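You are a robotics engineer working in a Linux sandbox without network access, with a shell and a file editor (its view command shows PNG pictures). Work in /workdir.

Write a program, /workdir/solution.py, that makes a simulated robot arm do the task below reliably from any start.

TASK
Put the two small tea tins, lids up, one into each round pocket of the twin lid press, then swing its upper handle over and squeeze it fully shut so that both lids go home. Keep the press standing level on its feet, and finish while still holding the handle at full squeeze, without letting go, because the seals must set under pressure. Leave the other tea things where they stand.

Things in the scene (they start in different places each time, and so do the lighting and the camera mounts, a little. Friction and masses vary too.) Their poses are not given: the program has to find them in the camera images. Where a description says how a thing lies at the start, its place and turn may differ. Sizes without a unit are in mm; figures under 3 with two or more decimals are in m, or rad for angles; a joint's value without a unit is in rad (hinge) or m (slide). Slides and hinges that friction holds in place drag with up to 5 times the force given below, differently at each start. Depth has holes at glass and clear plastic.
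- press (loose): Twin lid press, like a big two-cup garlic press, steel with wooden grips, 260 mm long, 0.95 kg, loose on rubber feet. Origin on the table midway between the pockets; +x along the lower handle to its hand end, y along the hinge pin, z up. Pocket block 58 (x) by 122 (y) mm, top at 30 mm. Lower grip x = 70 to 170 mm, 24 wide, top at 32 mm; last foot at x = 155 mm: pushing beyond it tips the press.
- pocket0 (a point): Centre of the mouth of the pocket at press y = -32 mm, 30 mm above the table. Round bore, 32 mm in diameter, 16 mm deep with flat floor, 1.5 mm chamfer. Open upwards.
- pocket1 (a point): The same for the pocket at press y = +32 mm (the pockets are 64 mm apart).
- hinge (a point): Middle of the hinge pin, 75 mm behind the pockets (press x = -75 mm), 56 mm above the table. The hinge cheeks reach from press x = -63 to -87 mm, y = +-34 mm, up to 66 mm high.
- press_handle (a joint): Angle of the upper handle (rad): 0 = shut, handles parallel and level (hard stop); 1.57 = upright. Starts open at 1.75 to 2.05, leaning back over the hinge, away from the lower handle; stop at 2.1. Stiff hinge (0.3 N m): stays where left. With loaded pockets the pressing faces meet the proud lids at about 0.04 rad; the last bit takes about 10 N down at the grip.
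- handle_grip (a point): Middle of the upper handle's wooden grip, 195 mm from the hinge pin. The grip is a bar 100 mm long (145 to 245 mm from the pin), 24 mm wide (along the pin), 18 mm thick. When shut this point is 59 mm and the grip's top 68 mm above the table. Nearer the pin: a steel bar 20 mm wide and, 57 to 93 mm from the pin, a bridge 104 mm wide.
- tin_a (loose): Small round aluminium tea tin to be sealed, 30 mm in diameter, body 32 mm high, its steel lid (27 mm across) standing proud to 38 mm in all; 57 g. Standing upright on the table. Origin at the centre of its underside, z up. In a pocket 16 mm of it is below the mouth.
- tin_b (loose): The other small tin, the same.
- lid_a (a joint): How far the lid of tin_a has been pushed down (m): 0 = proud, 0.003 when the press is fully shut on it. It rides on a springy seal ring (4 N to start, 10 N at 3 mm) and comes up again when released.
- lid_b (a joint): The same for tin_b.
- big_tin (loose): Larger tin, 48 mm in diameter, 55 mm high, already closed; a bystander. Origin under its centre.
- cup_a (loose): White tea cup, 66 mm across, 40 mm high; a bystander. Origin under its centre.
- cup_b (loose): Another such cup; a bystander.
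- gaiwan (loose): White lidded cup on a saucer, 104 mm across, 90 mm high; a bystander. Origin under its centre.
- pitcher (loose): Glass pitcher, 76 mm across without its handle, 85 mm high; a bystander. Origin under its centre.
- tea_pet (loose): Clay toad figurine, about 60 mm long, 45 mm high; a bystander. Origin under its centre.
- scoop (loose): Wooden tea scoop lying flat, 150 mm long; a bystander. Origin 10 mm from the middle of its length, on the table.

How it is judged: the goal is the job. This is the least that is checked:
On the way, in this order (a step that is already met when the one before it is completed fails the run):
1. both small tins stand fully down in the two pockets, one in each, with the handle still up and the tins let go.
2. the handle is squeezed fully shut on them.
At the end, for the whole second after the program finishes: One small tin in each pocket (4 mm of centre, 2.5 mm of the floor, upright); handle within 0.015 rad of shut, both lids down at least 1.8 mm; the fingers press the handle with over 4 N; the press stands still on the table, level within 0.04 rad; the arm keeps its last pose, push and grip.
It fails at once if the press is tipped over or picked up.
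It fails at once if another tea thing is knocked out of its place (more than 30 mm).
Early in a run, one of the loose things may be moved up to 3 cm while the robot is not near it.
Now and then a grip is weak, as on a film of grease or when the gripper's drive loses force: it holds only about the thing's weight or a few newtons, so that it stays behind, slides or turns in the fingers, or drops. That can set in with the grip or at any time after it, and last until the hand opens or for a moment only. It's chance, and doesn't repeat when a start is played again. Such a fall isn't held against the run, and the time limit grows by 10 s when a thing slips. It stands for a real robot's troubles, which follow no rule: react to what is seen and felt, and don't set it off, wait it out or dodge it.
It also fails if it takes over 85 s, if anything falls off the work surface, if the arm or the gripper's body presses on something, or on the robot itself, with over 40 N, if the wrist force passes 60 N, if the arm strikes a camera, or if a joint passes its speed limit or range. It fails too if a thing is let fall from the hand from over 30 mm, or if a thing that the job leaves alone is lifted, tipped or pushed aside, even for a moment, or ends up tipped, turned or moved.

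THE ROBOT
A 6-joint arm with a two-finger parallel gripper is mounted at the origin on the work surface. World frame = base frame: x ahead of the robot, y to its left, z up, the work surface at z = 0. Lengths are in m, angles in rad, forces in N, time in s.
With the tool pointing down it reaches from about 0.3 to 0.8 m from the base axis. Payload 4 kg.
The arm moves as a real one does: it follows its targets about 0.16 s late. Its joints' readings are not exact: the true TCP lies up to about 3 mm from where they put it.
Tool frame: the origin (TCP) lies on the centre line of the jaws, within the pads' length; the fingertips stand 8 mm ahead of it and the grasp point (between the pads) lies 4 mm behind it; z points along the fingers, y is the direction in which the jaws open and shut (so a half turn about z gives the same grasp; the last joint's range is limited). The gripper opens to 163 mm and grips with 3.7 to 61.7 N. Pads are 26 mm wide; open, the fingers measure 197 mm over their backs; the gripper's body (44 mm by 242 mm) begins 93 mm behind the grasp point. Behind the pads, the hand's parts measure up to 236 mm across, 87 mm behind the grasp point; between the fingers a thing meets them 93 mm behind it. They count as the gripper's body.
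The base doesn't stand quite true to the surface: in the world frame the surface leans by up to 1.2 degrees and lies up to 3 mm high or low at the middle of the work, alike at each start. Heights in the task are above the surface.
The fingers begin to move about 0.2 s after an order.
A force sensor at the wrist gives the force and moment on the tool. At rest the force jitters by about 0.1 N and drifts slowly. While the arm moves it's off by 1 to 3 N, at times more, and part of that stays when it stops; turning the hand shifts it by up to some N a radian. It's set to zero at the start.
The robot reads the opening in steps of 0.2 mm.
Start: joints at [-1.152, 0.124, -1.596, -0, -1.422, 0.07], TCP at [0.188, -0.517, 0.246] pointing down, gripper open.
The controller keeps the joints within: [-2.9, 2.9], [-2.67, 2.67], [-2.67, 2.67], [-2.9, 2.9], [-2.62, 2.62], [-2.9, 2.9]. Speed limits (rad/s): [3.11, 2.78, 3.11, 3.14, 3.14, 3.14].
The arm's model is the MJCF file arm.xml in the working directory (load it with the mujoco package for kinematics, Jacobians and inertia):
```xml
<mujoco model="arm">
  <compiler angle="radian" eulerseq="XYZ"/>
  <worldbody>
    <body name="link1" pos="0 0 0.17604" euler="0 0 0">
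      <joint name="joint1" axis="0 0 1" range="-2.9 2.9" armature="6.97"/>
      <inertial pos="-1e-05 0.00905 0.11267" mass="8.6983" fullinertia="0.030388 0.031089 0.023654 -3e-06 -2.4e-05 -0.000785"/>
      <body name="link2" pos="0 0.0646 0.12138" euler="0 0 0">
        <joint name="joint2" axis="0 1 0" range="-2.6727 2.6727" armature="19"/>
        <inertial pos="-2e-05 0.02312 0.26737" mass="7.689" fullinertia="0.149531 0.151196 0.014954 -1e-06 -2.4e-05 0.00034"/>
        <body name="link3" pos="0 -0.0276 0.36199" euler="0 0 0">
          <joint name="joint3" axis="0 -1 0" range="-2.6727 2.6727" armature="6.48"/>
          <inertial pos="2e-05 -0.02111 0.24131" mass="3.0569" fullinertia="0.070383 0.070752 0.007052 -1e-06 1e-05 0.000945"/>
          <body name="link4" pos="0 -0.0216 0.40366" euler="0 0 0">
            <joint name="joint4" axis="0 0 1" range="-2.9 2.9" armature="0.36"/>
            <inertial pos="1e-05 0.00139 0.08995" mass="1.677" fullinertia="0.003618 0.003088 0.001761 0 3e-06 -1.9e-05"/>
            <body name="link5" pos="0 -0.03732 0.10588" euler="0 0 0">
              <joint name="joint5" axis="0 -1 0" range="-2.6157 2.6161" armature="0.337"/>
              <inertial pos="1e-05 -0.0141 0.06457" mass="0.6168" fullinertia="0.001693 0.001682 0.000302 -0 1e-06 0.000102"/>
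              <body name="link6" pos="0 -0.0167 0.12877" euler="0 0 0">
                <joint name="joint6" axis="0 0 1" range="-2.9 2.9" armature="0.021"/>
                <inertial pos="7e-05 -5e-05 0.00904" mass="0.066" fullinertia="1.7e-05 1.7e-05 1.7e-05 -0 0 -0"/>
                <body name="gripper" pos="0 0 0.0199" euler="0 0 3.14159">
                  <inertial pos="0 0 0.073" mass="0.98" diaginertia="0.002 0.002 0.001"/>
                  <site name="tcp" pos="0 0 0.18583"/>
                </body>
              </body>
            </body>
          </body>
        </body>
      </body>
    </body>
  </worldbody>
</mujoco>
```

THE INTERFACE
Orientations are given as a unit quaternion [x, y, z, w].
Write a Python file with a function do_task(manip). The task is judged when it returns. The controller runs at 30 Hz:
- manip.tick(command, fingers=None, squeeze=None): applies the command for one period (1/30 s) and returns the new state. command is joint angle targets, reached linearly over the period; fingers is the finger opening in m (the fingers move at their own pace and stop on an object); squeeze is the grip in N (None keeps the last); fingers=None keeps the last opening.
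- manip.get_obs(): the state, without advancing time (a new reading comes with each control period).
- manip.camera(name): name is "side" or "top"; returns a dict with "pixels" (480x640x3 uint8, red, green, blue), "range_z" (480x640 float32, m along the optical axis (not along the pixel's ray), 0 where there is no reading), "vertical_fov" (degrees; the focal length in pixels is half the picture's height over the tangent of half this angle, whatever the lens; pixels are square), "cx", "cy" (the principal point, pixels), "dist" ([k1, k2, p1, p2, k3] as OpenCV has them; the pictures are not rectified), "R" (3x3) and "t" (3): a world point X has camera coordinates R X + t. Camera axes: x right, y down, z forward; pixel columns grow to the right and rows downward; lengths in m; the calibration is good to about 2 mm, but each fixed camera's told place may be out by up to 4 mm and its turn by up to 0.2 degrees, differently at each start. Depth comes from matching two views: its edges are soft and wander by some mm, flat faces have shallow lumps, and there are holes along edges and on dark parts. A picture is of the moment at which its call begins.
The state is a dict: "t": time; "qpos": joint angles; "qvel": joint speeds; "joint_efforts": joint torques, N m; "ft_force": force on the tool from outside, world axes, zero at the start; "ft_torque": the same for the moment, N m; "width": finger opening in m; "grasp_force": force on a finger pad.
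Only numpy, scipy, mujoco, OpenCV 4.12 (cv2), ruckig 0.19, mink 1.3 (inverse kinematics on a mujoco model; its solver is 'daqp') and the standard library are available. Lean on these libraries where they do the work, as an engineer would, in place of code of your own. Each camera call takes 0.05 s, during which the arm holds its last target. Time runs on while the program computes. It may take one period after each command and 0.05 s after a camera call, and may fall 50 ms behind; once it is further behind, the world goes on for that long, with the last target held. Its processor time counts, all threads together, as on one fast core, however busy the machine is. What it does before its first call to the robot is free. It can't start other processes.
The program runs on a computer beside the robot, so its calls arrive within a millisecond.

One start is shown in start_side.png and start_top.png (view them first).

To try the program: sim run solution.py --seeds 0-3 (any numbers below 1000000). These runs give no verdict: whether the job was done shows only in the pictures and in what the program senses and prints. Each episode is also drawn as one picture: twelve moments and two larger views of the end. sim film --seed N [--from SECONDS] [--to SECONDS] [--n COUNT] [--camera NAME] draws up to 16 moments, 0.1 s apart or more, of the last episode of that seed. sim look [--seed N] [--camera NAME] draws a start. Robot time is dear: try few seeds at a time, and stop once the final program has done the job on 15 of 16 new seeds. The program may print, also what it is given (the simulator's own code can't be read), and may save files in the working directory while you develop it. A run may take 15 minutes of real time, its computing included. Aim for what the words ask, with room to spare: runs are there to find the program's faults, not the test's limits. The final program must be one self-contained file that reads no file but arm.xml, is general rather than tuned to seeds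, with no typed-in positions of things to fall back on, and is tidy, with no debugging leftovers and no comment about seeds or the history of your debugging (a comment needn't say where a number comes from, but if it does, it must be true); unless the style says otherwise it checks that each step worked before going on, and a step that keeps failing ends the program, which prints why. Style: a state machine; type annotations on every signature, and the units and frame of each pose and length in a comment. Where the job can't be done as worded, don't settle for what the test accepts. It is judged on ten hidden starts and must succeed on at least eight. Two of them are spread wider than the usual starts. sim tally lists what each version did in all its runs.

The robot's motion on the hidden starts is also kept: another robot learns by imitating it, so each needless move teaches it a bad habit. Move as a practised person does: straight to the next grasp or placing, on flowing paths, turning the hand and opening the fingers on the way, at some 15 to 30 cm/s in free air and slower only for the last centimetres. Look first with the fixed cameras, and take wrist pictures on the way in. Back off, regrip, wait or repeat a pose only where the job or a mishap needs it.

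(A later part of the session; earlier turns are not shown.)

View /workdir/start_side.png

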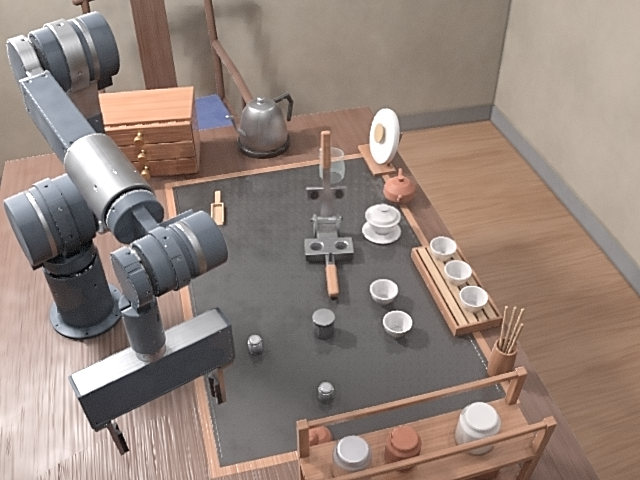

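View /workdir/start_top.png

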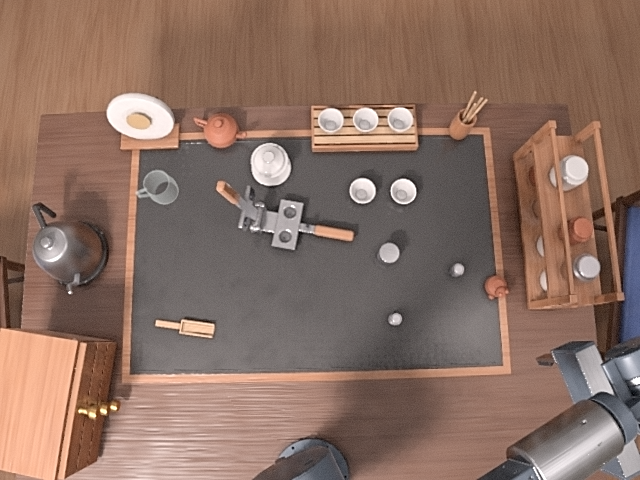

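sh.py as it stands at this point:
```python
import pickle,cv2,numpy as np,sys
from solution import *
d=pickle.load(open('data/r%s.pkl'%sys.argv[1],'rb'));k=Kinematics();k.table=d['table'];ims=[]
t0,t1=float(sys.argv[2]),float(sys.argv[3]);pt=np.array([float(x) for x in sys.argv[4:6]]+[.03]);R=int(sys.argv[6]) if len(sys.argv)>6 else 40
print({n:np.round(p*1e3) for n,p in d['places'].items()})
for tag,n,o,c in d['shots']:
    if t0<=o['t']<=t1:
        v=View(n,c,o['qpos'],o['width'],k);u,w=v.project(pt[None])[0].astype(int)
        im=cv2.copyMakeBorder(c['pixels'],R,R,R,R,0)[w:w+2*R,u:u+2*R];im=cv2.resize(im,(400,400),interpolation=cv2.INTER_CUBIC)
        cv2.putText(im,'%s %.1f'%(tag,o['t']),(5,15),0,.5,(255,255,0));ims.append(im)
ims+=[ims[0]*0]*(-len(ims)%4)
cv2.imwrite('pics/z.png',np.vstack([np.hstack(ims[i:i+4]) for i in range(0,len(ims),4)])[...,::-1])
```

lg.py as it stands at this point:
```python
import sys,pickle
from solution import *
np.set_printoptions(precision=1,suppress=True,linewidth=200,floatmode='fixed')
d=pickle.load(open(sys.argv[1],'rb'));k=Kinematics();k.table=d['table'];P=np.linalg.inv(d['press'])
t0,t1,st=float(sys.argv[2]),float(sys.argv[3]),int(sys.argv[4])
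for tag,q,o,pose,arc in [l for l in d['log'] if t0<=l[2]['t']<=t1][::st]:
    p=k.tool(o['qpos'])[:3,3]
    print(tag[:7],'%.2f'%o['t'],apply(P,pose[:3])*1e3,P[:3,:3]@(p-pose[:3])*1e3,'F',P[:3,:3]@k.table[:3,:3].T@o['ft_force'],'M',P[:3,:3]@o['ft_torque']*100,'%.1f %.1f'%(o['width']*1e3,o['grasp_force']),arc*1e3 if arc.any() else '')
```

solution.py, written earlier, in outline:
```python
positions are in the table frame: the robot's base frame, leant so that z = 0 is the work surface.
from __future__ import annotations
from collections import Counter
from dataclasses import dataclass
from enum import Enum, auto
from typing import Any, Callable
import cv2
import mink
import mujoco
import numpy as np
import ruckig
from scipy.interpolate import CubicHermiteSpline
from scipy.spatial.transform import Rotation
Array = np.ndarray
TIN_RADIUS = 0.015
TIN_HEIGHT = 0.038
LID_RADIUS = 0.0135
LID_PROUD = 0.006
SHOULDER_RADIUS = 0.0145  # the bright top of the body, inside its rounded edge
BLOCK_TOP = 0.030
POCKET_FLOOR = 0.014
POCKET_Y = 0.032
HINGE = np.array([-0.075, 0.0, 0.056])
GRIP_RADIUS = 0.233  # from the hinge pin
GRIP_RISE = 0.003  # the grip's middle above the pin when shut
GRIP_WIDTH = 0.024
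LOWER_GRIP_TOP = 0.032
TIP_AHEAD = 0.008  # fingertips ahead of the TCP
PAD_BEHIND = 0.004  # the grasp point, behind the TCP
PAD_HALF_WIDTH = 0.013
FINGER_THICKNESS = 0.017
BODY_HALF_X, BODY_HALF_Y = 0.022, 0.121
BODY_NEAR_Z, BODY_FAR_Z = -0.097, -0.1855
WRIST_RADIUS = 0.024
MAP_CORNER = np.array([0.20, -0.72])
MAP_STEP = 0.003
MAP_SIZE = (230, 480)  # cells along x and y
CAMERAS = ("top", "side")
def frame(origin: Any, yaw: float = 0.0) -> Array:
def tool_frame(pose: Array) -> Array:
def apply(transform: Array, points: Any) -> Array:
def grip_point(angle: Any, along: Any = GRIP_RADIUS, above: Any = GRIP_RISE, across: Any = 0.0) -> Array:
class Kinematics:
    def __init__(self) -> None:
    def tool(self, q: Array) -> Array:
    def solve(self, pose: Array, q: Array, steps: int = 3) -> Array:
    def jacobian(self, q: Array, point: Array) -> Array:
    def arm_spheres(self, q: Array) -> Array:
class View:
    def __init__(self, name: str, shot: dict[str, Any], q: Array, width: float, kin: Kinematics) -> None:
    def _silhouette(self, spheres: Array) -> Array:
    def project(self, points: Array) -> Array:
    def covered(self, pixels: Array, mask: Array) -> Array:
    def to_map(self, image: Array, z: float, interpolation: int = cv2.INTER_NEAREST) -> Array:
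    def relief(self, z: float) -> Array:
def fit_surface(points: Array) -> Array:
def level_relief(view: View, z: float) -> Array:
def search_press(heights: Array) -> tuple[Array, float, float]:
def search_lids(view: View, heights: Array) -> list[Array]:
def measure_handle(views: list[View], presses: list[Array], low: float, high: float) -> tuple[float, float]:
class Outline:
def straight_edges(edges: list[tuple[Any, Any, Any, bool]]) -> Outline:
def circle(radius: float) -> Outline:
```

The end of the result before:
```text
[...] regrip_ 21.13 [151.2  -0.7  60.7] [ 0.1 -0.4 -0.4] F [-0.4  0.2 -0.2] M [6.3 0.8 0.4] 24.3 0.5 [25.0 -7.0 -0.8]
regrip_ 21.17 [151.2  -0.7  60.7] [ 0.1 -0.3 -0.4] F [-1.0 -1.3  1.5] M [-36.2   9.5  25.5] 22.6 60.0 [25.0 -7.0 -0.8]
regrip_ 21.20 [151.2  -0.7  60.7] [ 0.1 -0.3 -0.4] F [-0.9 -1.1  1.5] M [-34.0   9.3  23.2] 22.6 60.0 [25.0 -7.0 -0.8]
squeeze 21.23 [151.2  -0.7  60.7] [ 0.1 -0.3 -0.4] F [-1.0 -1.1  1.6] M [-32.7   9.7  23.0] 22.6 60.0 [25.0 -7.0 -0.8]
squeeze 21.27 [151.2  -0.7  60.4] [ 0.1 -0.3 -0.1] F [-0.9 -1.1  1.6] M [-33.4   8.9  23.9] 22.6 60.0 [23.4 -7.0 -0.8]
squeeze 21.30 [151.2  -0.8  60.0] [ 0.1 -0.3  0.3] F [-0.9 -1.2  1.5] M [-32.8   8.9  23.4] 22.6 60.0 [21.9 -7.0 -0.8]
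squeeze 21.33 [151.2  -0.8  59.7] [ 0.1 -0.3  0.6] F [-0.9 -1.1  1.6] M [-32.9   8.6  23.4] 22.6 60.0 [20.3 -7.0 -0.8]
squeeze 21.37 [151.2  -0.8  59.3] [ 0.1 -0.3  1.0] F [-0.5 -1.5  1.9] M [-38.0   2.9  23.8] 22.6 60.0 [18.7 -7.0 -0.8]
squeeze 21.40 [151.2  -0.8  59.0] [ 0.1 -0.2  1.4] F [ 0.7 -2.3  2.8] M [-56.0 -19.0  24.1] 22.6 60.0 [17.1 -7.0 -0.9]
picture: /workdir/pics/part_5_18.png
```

```bash
cd /workdir && python - <<'E'
import pickle,cv2,numpy as np
from solution import *
rows=[]
for f in ('78520','30004'):
  d=pickle.load(open('data/r%s.pkl'%f,'rb'));k=Kinematics();k.table=d['table'];ims=[];sc=Scene(k);sc.cal.errors=d['errors'];sc.cal.places=d['places'];sc.press_yaw=d['yaw']
  for tag,n,o,c in d['shots']:
    if tag in('after','regrip_handle','reach_handle'):
        v=View(n,c,o['qpos'],o['width'],k);P=sc.guess(v,'press',.03,d['yaw'])@frame([0,0,-.03])
        u,w=v.project(apply(P,[[.07 if tag!='reach_handle' else -.1,0,.05 if tag!='reach_handle' else .15]]))[0].astype(int);R=70
        im=cv2.copyMakeBorder(c['pixels'],R,R,R,R,0)[w:w+2*R,u:u+2*R];im=cv2.resize(im,None,fx=3.4,fy=3.4,interpolation=cv2.INTER_CUBIC)
        if tag=='after':
          for p in v.project(apply(P,grip_point(0,np.array([.145,.245,.145,.245]),.012,np.array([-.012,-.012,.012,.012])))): cv2.circle(im,tuple(((p-[u-R,w-R]+.5)*3.4).astype(int)),2,(255,0,0),-1)
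        ims.append(im)
  rows.append(np.hstack((ims+[ims[0]*0])[:4]))
cv2.imwrite('pics/z.png',np.vstack(rows)[...,::-1])
E
```

View /workdir/pics/z.png

View /workdir/pics/film_43_18.png

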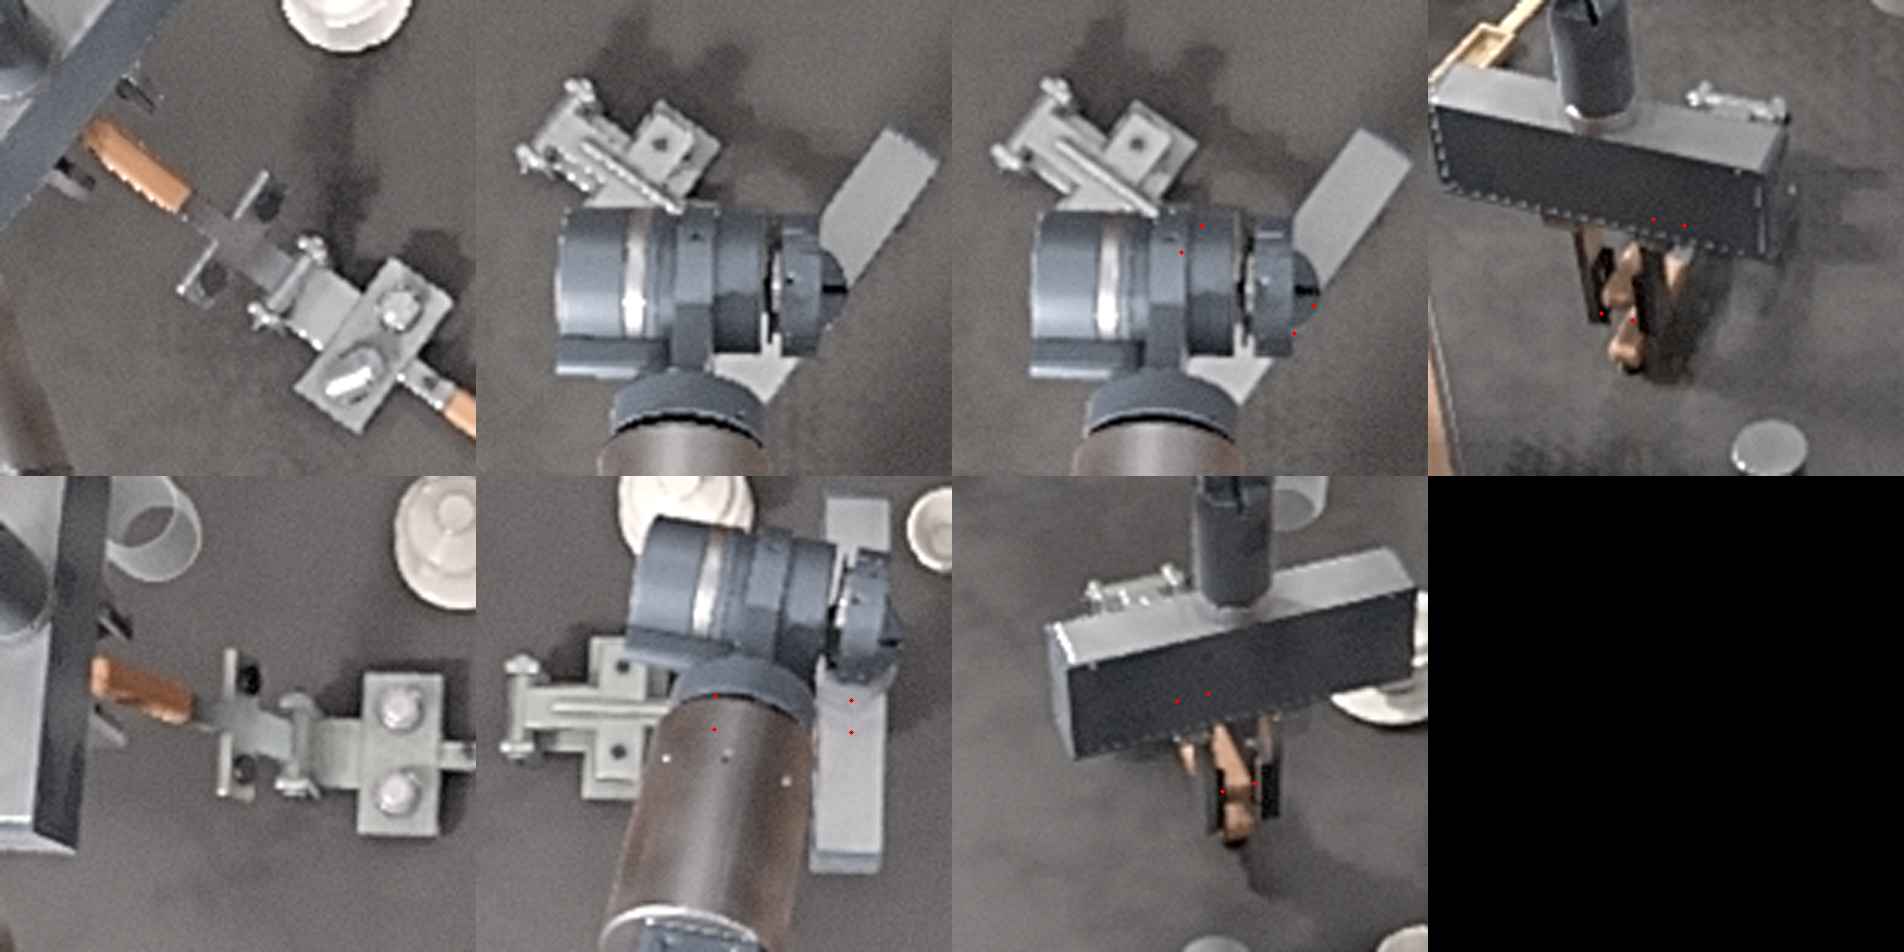

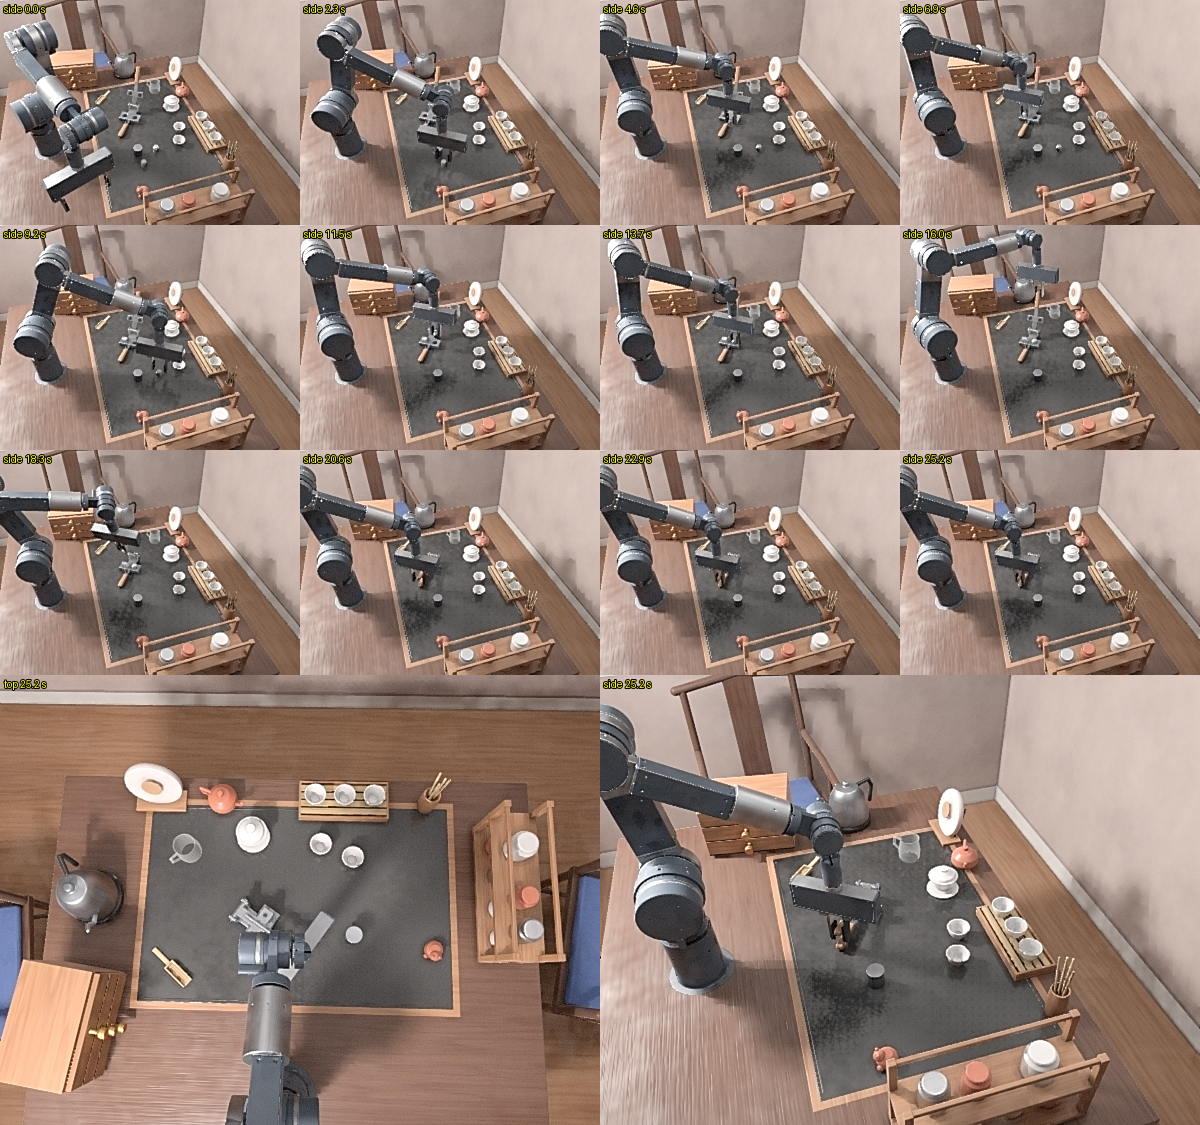

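```bash
cd /workdir && python sh.py 78520 2.5 16 .465 .095 36; python lg.py data/r78520.pkl 5.5 8.0 2 | cut -c1-130
```

View /workdir/pics/z.png

```text
{'press': array([481.,  86.]), 'tin1': array([ 576., -199.]), 'tin2': array([ 469., -276.])}
carry_t 5.50 [ -0.5 -32.3  73.8] [-0.8  1.5 15.9] F [-1.0  0.6 -0.8] M [ 3.0  2.4 -0.0] 28.5 15.0 
carry_t 5.57 [ -0.4 -31.6  69.5] [ 0.2 -0.2 12.8] F [-0.9  0.5 -0.3] M [ 0.3 -0.4  1.6] 28.5 15.0 
seat_ti 5.63 [ -0.4 -31.2  66.9] [ 0.6 -0.8  9.0] F [-0.4 -0.2 -1.2] M [1.2 0.5 1.2] 28.5 15.0 
seat_ti 5.70 [ -0.4 -31.2  64.7] [ 0.6 -0.8  6.2] F [-0.2  0.8 -0.8] M [1.1 0.6 0.8] 28.5 15.0 
seat_ti 5.77 [ -0.4 -31.2  63.2] [ 0.3 -0.5  4.5] F [-0.4  0.5 -0.7] M [1.5 1.1 1.5] 28.5 15.0 
seat_ti 5.83 [ -0.4 -31.2  61.9] [ 0.0 -0.2  3.6] F [-0.6 -0.0 -0.4] M [2.5 1.3 1.2] 28.5 15.0 
seat_ti 5.90 [ -0.4 -31.2  60.8] [-0.2 -0.1  3.1] F [-0.6 -0.1 -0.6] M [1.3 1.6 0.7] 28.5 15.0 
seat_ti 5.97 [ -0.4 -31.2  59.8] [-0.4 -0.0  3.0] F [-0.4  0.1 -0.3] M [1.5 2.0 1.4] 28.5 15.0 
seat_ti 6.03 [ -0.4 -31.2  58.8] [-0.4 -0.0  2.9] F [-0.8  0.1 -0.4] M [1.2 1.3 0.5] 28.5 15.0 
seat_ti 6.10 [ -0.4 -31.2  57.8] [-0.4 -0.0  2.8] F [-0.6 -0.2 -0.4] M [1.6 1.6 0.8] 28.5 15.0 
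seat_ti 6.17 [ -0.4 -31.2  56.8] [-0.4 -0.0  2.7] F [-0.5  0.0 -0.5] M [0.9 0.8 0.8] 28.5 15.0 
seat_ti 6.23 [ -0.4 -31.2  55.8] [-0.3 -0.1  2.6] F [-0.7  0.1 -0.8] M [1.3 0.8 0.5] 28.5 15.0 
seat_ti 6.30 [ -0.4 -31.2  54.6] [-0.3 -0.1  2.7] F [-0.5  0.1 -0.4] M [1.2 0.9 0.5] 28.5 15.0 
seat_ti 6.37 [ -0.4 -31.2  53.1] [-0.2 -0.1  3.0] F [-0.3  0.1 -0.5] M [1.6 0.9 0.7] 28.5 15.0 
seat_ti 6.43 [ -0.4 -31.2  51.5] [-0.3 -0.1  3.5] F [-0.4  0.0 -0.1] M [2.0 1.4 1.3] 28.5 15.0 
seat_ti 6.50 [ -0.4 -31.2  49.8] [-0.3 -0.1  3.8] F [-0.4  0.4 -0.3] M [1.4 1.7 1.3] 28.5 15.0 
seat_ti 6.57 [ -0.4 -31.2  48.2] [-0.2 -0.1  3.8] F [-0.4  0.2 -0.1] M [1.7 1.8 1.0] 28.5 15.0 
seat_ti 6.63 [ -0.4 -31.2  46.9] [-0.2 -0.1  3.4] F [-0.4  0.5 -0.1] M [1.6 1.4 0.9] 28.5 15.0 
seat_ti 6.70 [ -0.4 -31.2  45.8] [-0.1 -0.2  2.8] F [-0.7  0.0  0.1] M [2.0 1.9 0.7] 28.5 15.0 
seat_ti 6.77 [ -0.4 -31.2  45.0] [-0.0 -0.2  2.2] F [-0.6  0.2 -0.4] M [1.8 1.1 1.2] 28.5 15.0 
seat_ti 6.83 [ -0.4 -31.2  44.2] [ 0.0 -0.2  1.8] F [-0.7  0.0 -0.5] M [1.3 1.1 1.2] 28.5 15.0 
seat_ti 6.90 [ -0.4 -31.2  43.4] [-0.0 -0.2  1.8] F [-0.5  0.2 -0.6] M [1.2 0.7 1.0] 28.5 15.0 
seat_ti 6.97 [ -0.4 -31.2  42.6] [-0.1 -0.1  1.8] F [-0.4  0.3 -0.5] M [1.5 1.5 0.8] 28.5 15.0 
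seat_ti 7.03 [ -0.4 -31.2  41.8] [-0.2 -0.1  1.9] F [-0.4  0.1 -0.4] M [2.2 0.8 1.3] 28.5 15.0 
seat_ti 7.10 [ -0.6 -31.3  44.9] [-0.0  0.0 -1.6] F [ 0.5 -2.3 17.7] M [-49.2 -24.1   0.9] 28.5 15.0 
seat_ti 7.17 [ -0.6 -31.3  44.9] [-0.0  0.0 -1.7] F [ 0.5 -2.6 21.5] M [-57.2 -25.3   0.7] 28.5 15.0 
seat_ti 7.23 [ -0.6 -31.3  44.9] [-0.0  0.0 -1.7] F [ 0.5 -2.6 21.1] M [-55.7 -24.8   0.1] 28.5 15.0 
seat_ti 7.30 [ -0.6 -31.3  44.9] [ 0.2 -0.2 -1.9] F [ 1.3 -0.8 -1.3] M [ -7.2 -12.0   1.6] 30.9 0.0 
reach_t 7.42 [ -0.5 -31.2  45.0] [ 0.1 -0.3 -2.0] F [-0.3  0.2 -0.0] M [1.1 0.2 0.7] 42.4 0.0 
reach_t 7.48 [  0.3 -30.0  46.5] [-0.5 -1.7 -3.4] F [-0.7  0.3  0.1] M [1.8 1.2 1.1] 43.6 0.0 
reach_t 7.55 [  2.7 -26.4  50.6] [-2.5 -5.5 -7.2] F [-0.5  0.3 -0.1] M [0.2 3.2 0.7] 43.9 0.0 
reach_t 7.62 [  7.3 -19.7  57.0] [ -5.5 -12.0 -12.6] F [-1.5 -0.1 -0.3] M [-2.0  3.7  0.6] 46.2 0.0 
reach_t 7.68 [14.0 -9.7 64.2] [ -9.5 -19.4 -16.6] F [-1.1 -0.6 -0.5] M [-5.2  3.1  0.9] 52.0 0.0 
reach_t 7.75 [23.0  3.5 70.8] [-14.7 -26.2 -17.2] F [-1.6 -0.4 -0.4] M [-5.9  4.4  1.3] 53.5 0.0 
reach_t 7.82 [33.4 18.9 75.3] [-20.1 -31.6 -13.9] F [-1.7 -4.4  3.9] M [-102.8   27.5    1.6] 54.0 2.3 
reach_t 7.88 [44.5 35.4 77.0] [-24.1 -35.5  -8.3] F [-2.0  0.2  0.9] M [-1.9  7.2  1.5] 54.0 0.1 
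reach_t 7.95 [55.8 51.9 77.2] [-26.8 -36.9  -2.5] F [ 0.8 -0.1 -0.1] M [-0.9  1.9  1.8] 54.0 0.0
```

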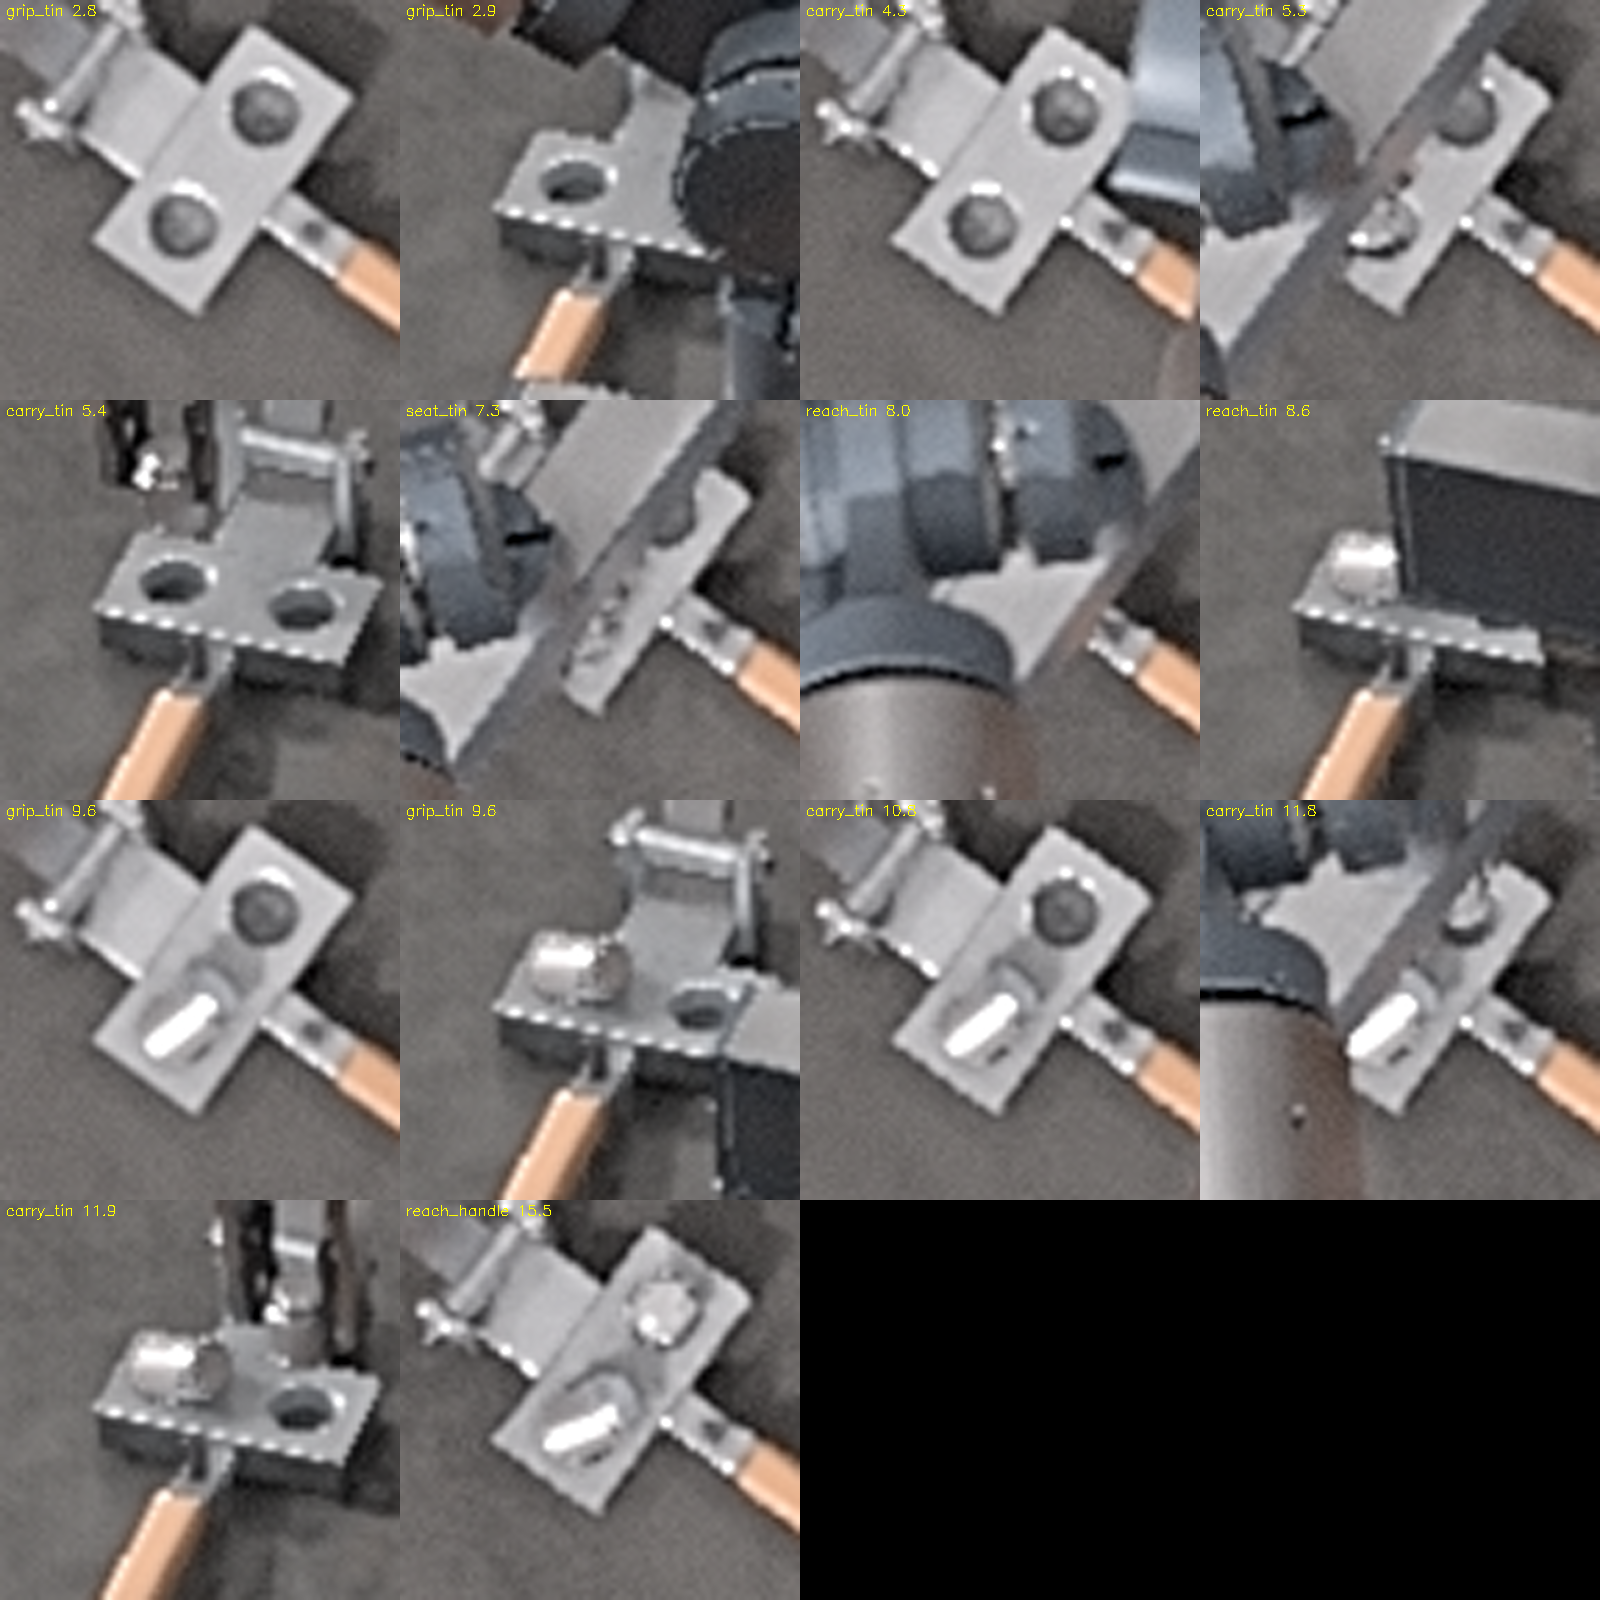

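```bash
cd /workdir && cat > lid.py <<'E'
import pickle,glob
from solution import *
ims=[]
for f in sorted(glob.glob('data/r*.pkl')):
    try: d=pickle.load(open(f,'rb'))
    except Exception: continue
    k=Kinematics();k.table=d['table'];sc=Scene(k);sc.cal.errors=d['errors'];sc.cal.places=d['places'];sc.press_yaw=d['yaw'];out=[]
    for t,n,o,c in [s for s in d['shots'] if s[0]=='reach_handle' and s[1]=='top'][:1]:
        v=View(n,c,o['qpos'],o['width'],k)
        for y in(-.032,.032):
            g=sc.guess(v,'press',.052,d['yaw'])@frame([0,y,0])
            r=fit_outline(v,LID_OUTLINE,g,.002)
            O=circle(.0145);O.bright[:]=False;r2=fit_outline(v,O,g,.002)
            out.append(r and '%.2f %.2f off %.1f'%(r.match,r2.match,np.linalg.norm(r.point-g[:3,3])*1e3))
            xy=np.stack(np.meshgrid(*[np.linspace(-.025,.025,150)]*2,[0]),-1)[:,:,0]
            ims.append(cv2.remap(v.rgb,np.float32(v.project(apply(g,xy))),None,cv2.INTER_CUBIC))
    print(f[6:11],*out,sep=' | ')
ims+=[ims[0]*0]*(-len(ims)%10)
cv2.imwrite('pics/z.png',np.vstack([np.hstack(ims[i:i+10]) for i in range(0,len(ims),10)])[...,::-1])
E
python lid.py
```

View /workdir/pics/z.png

```text
21364 | 0.66 0.63 off 1.7 | 0.68 0.61 off 2.4
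27870 | 0.69 0.77 off 1.7 | 0.81 0.81 off 2.5
30004 | 0.74 0.64 off 3.4 | 0.73 0.68 off 4.0
3116. | 0.06 0.85 off 4.5 | 0.02 0.77 off 3.7
31554 | 0.65 0.64 off 3.1 | 0.64 0.67 off 3.6
32248 | 0.63 0.69 off 2.6 | 0.70 0.75 off 3.9
36572 | 0.70 0.70 off 1.6 | 0.62 0.64 off 3.5
39577 | 0.78 0.75 off 1.4 | 0.71 0.59 off 2.8
39617 | 0.62 0.69 off 2.5 | 0.73 0.70 off 3.0
48483 | 0.63 0.67 off 2.2 | 0.59 0.70 off 1.7
53783 | 0.73 0.68 off 3.5 | 0.78 0.75 off 2.7
53837
54414 | 0.77 0.78 off 3.0 | 0.75 0.77 off 2.8
56732 | 0.64 0.66 off 2.0 | 0.56 0.61 off 2.0
76043
77305 | 0.78 0.80 off 2.0 | 0.78 0.78 off 2.0
78520 | 0.42 0.55 off 2.1 | 0.83 0.76 off 3.0
91471 | 0.86 0.85 off 3.2 | 0.83 0.82 off 1.2
```

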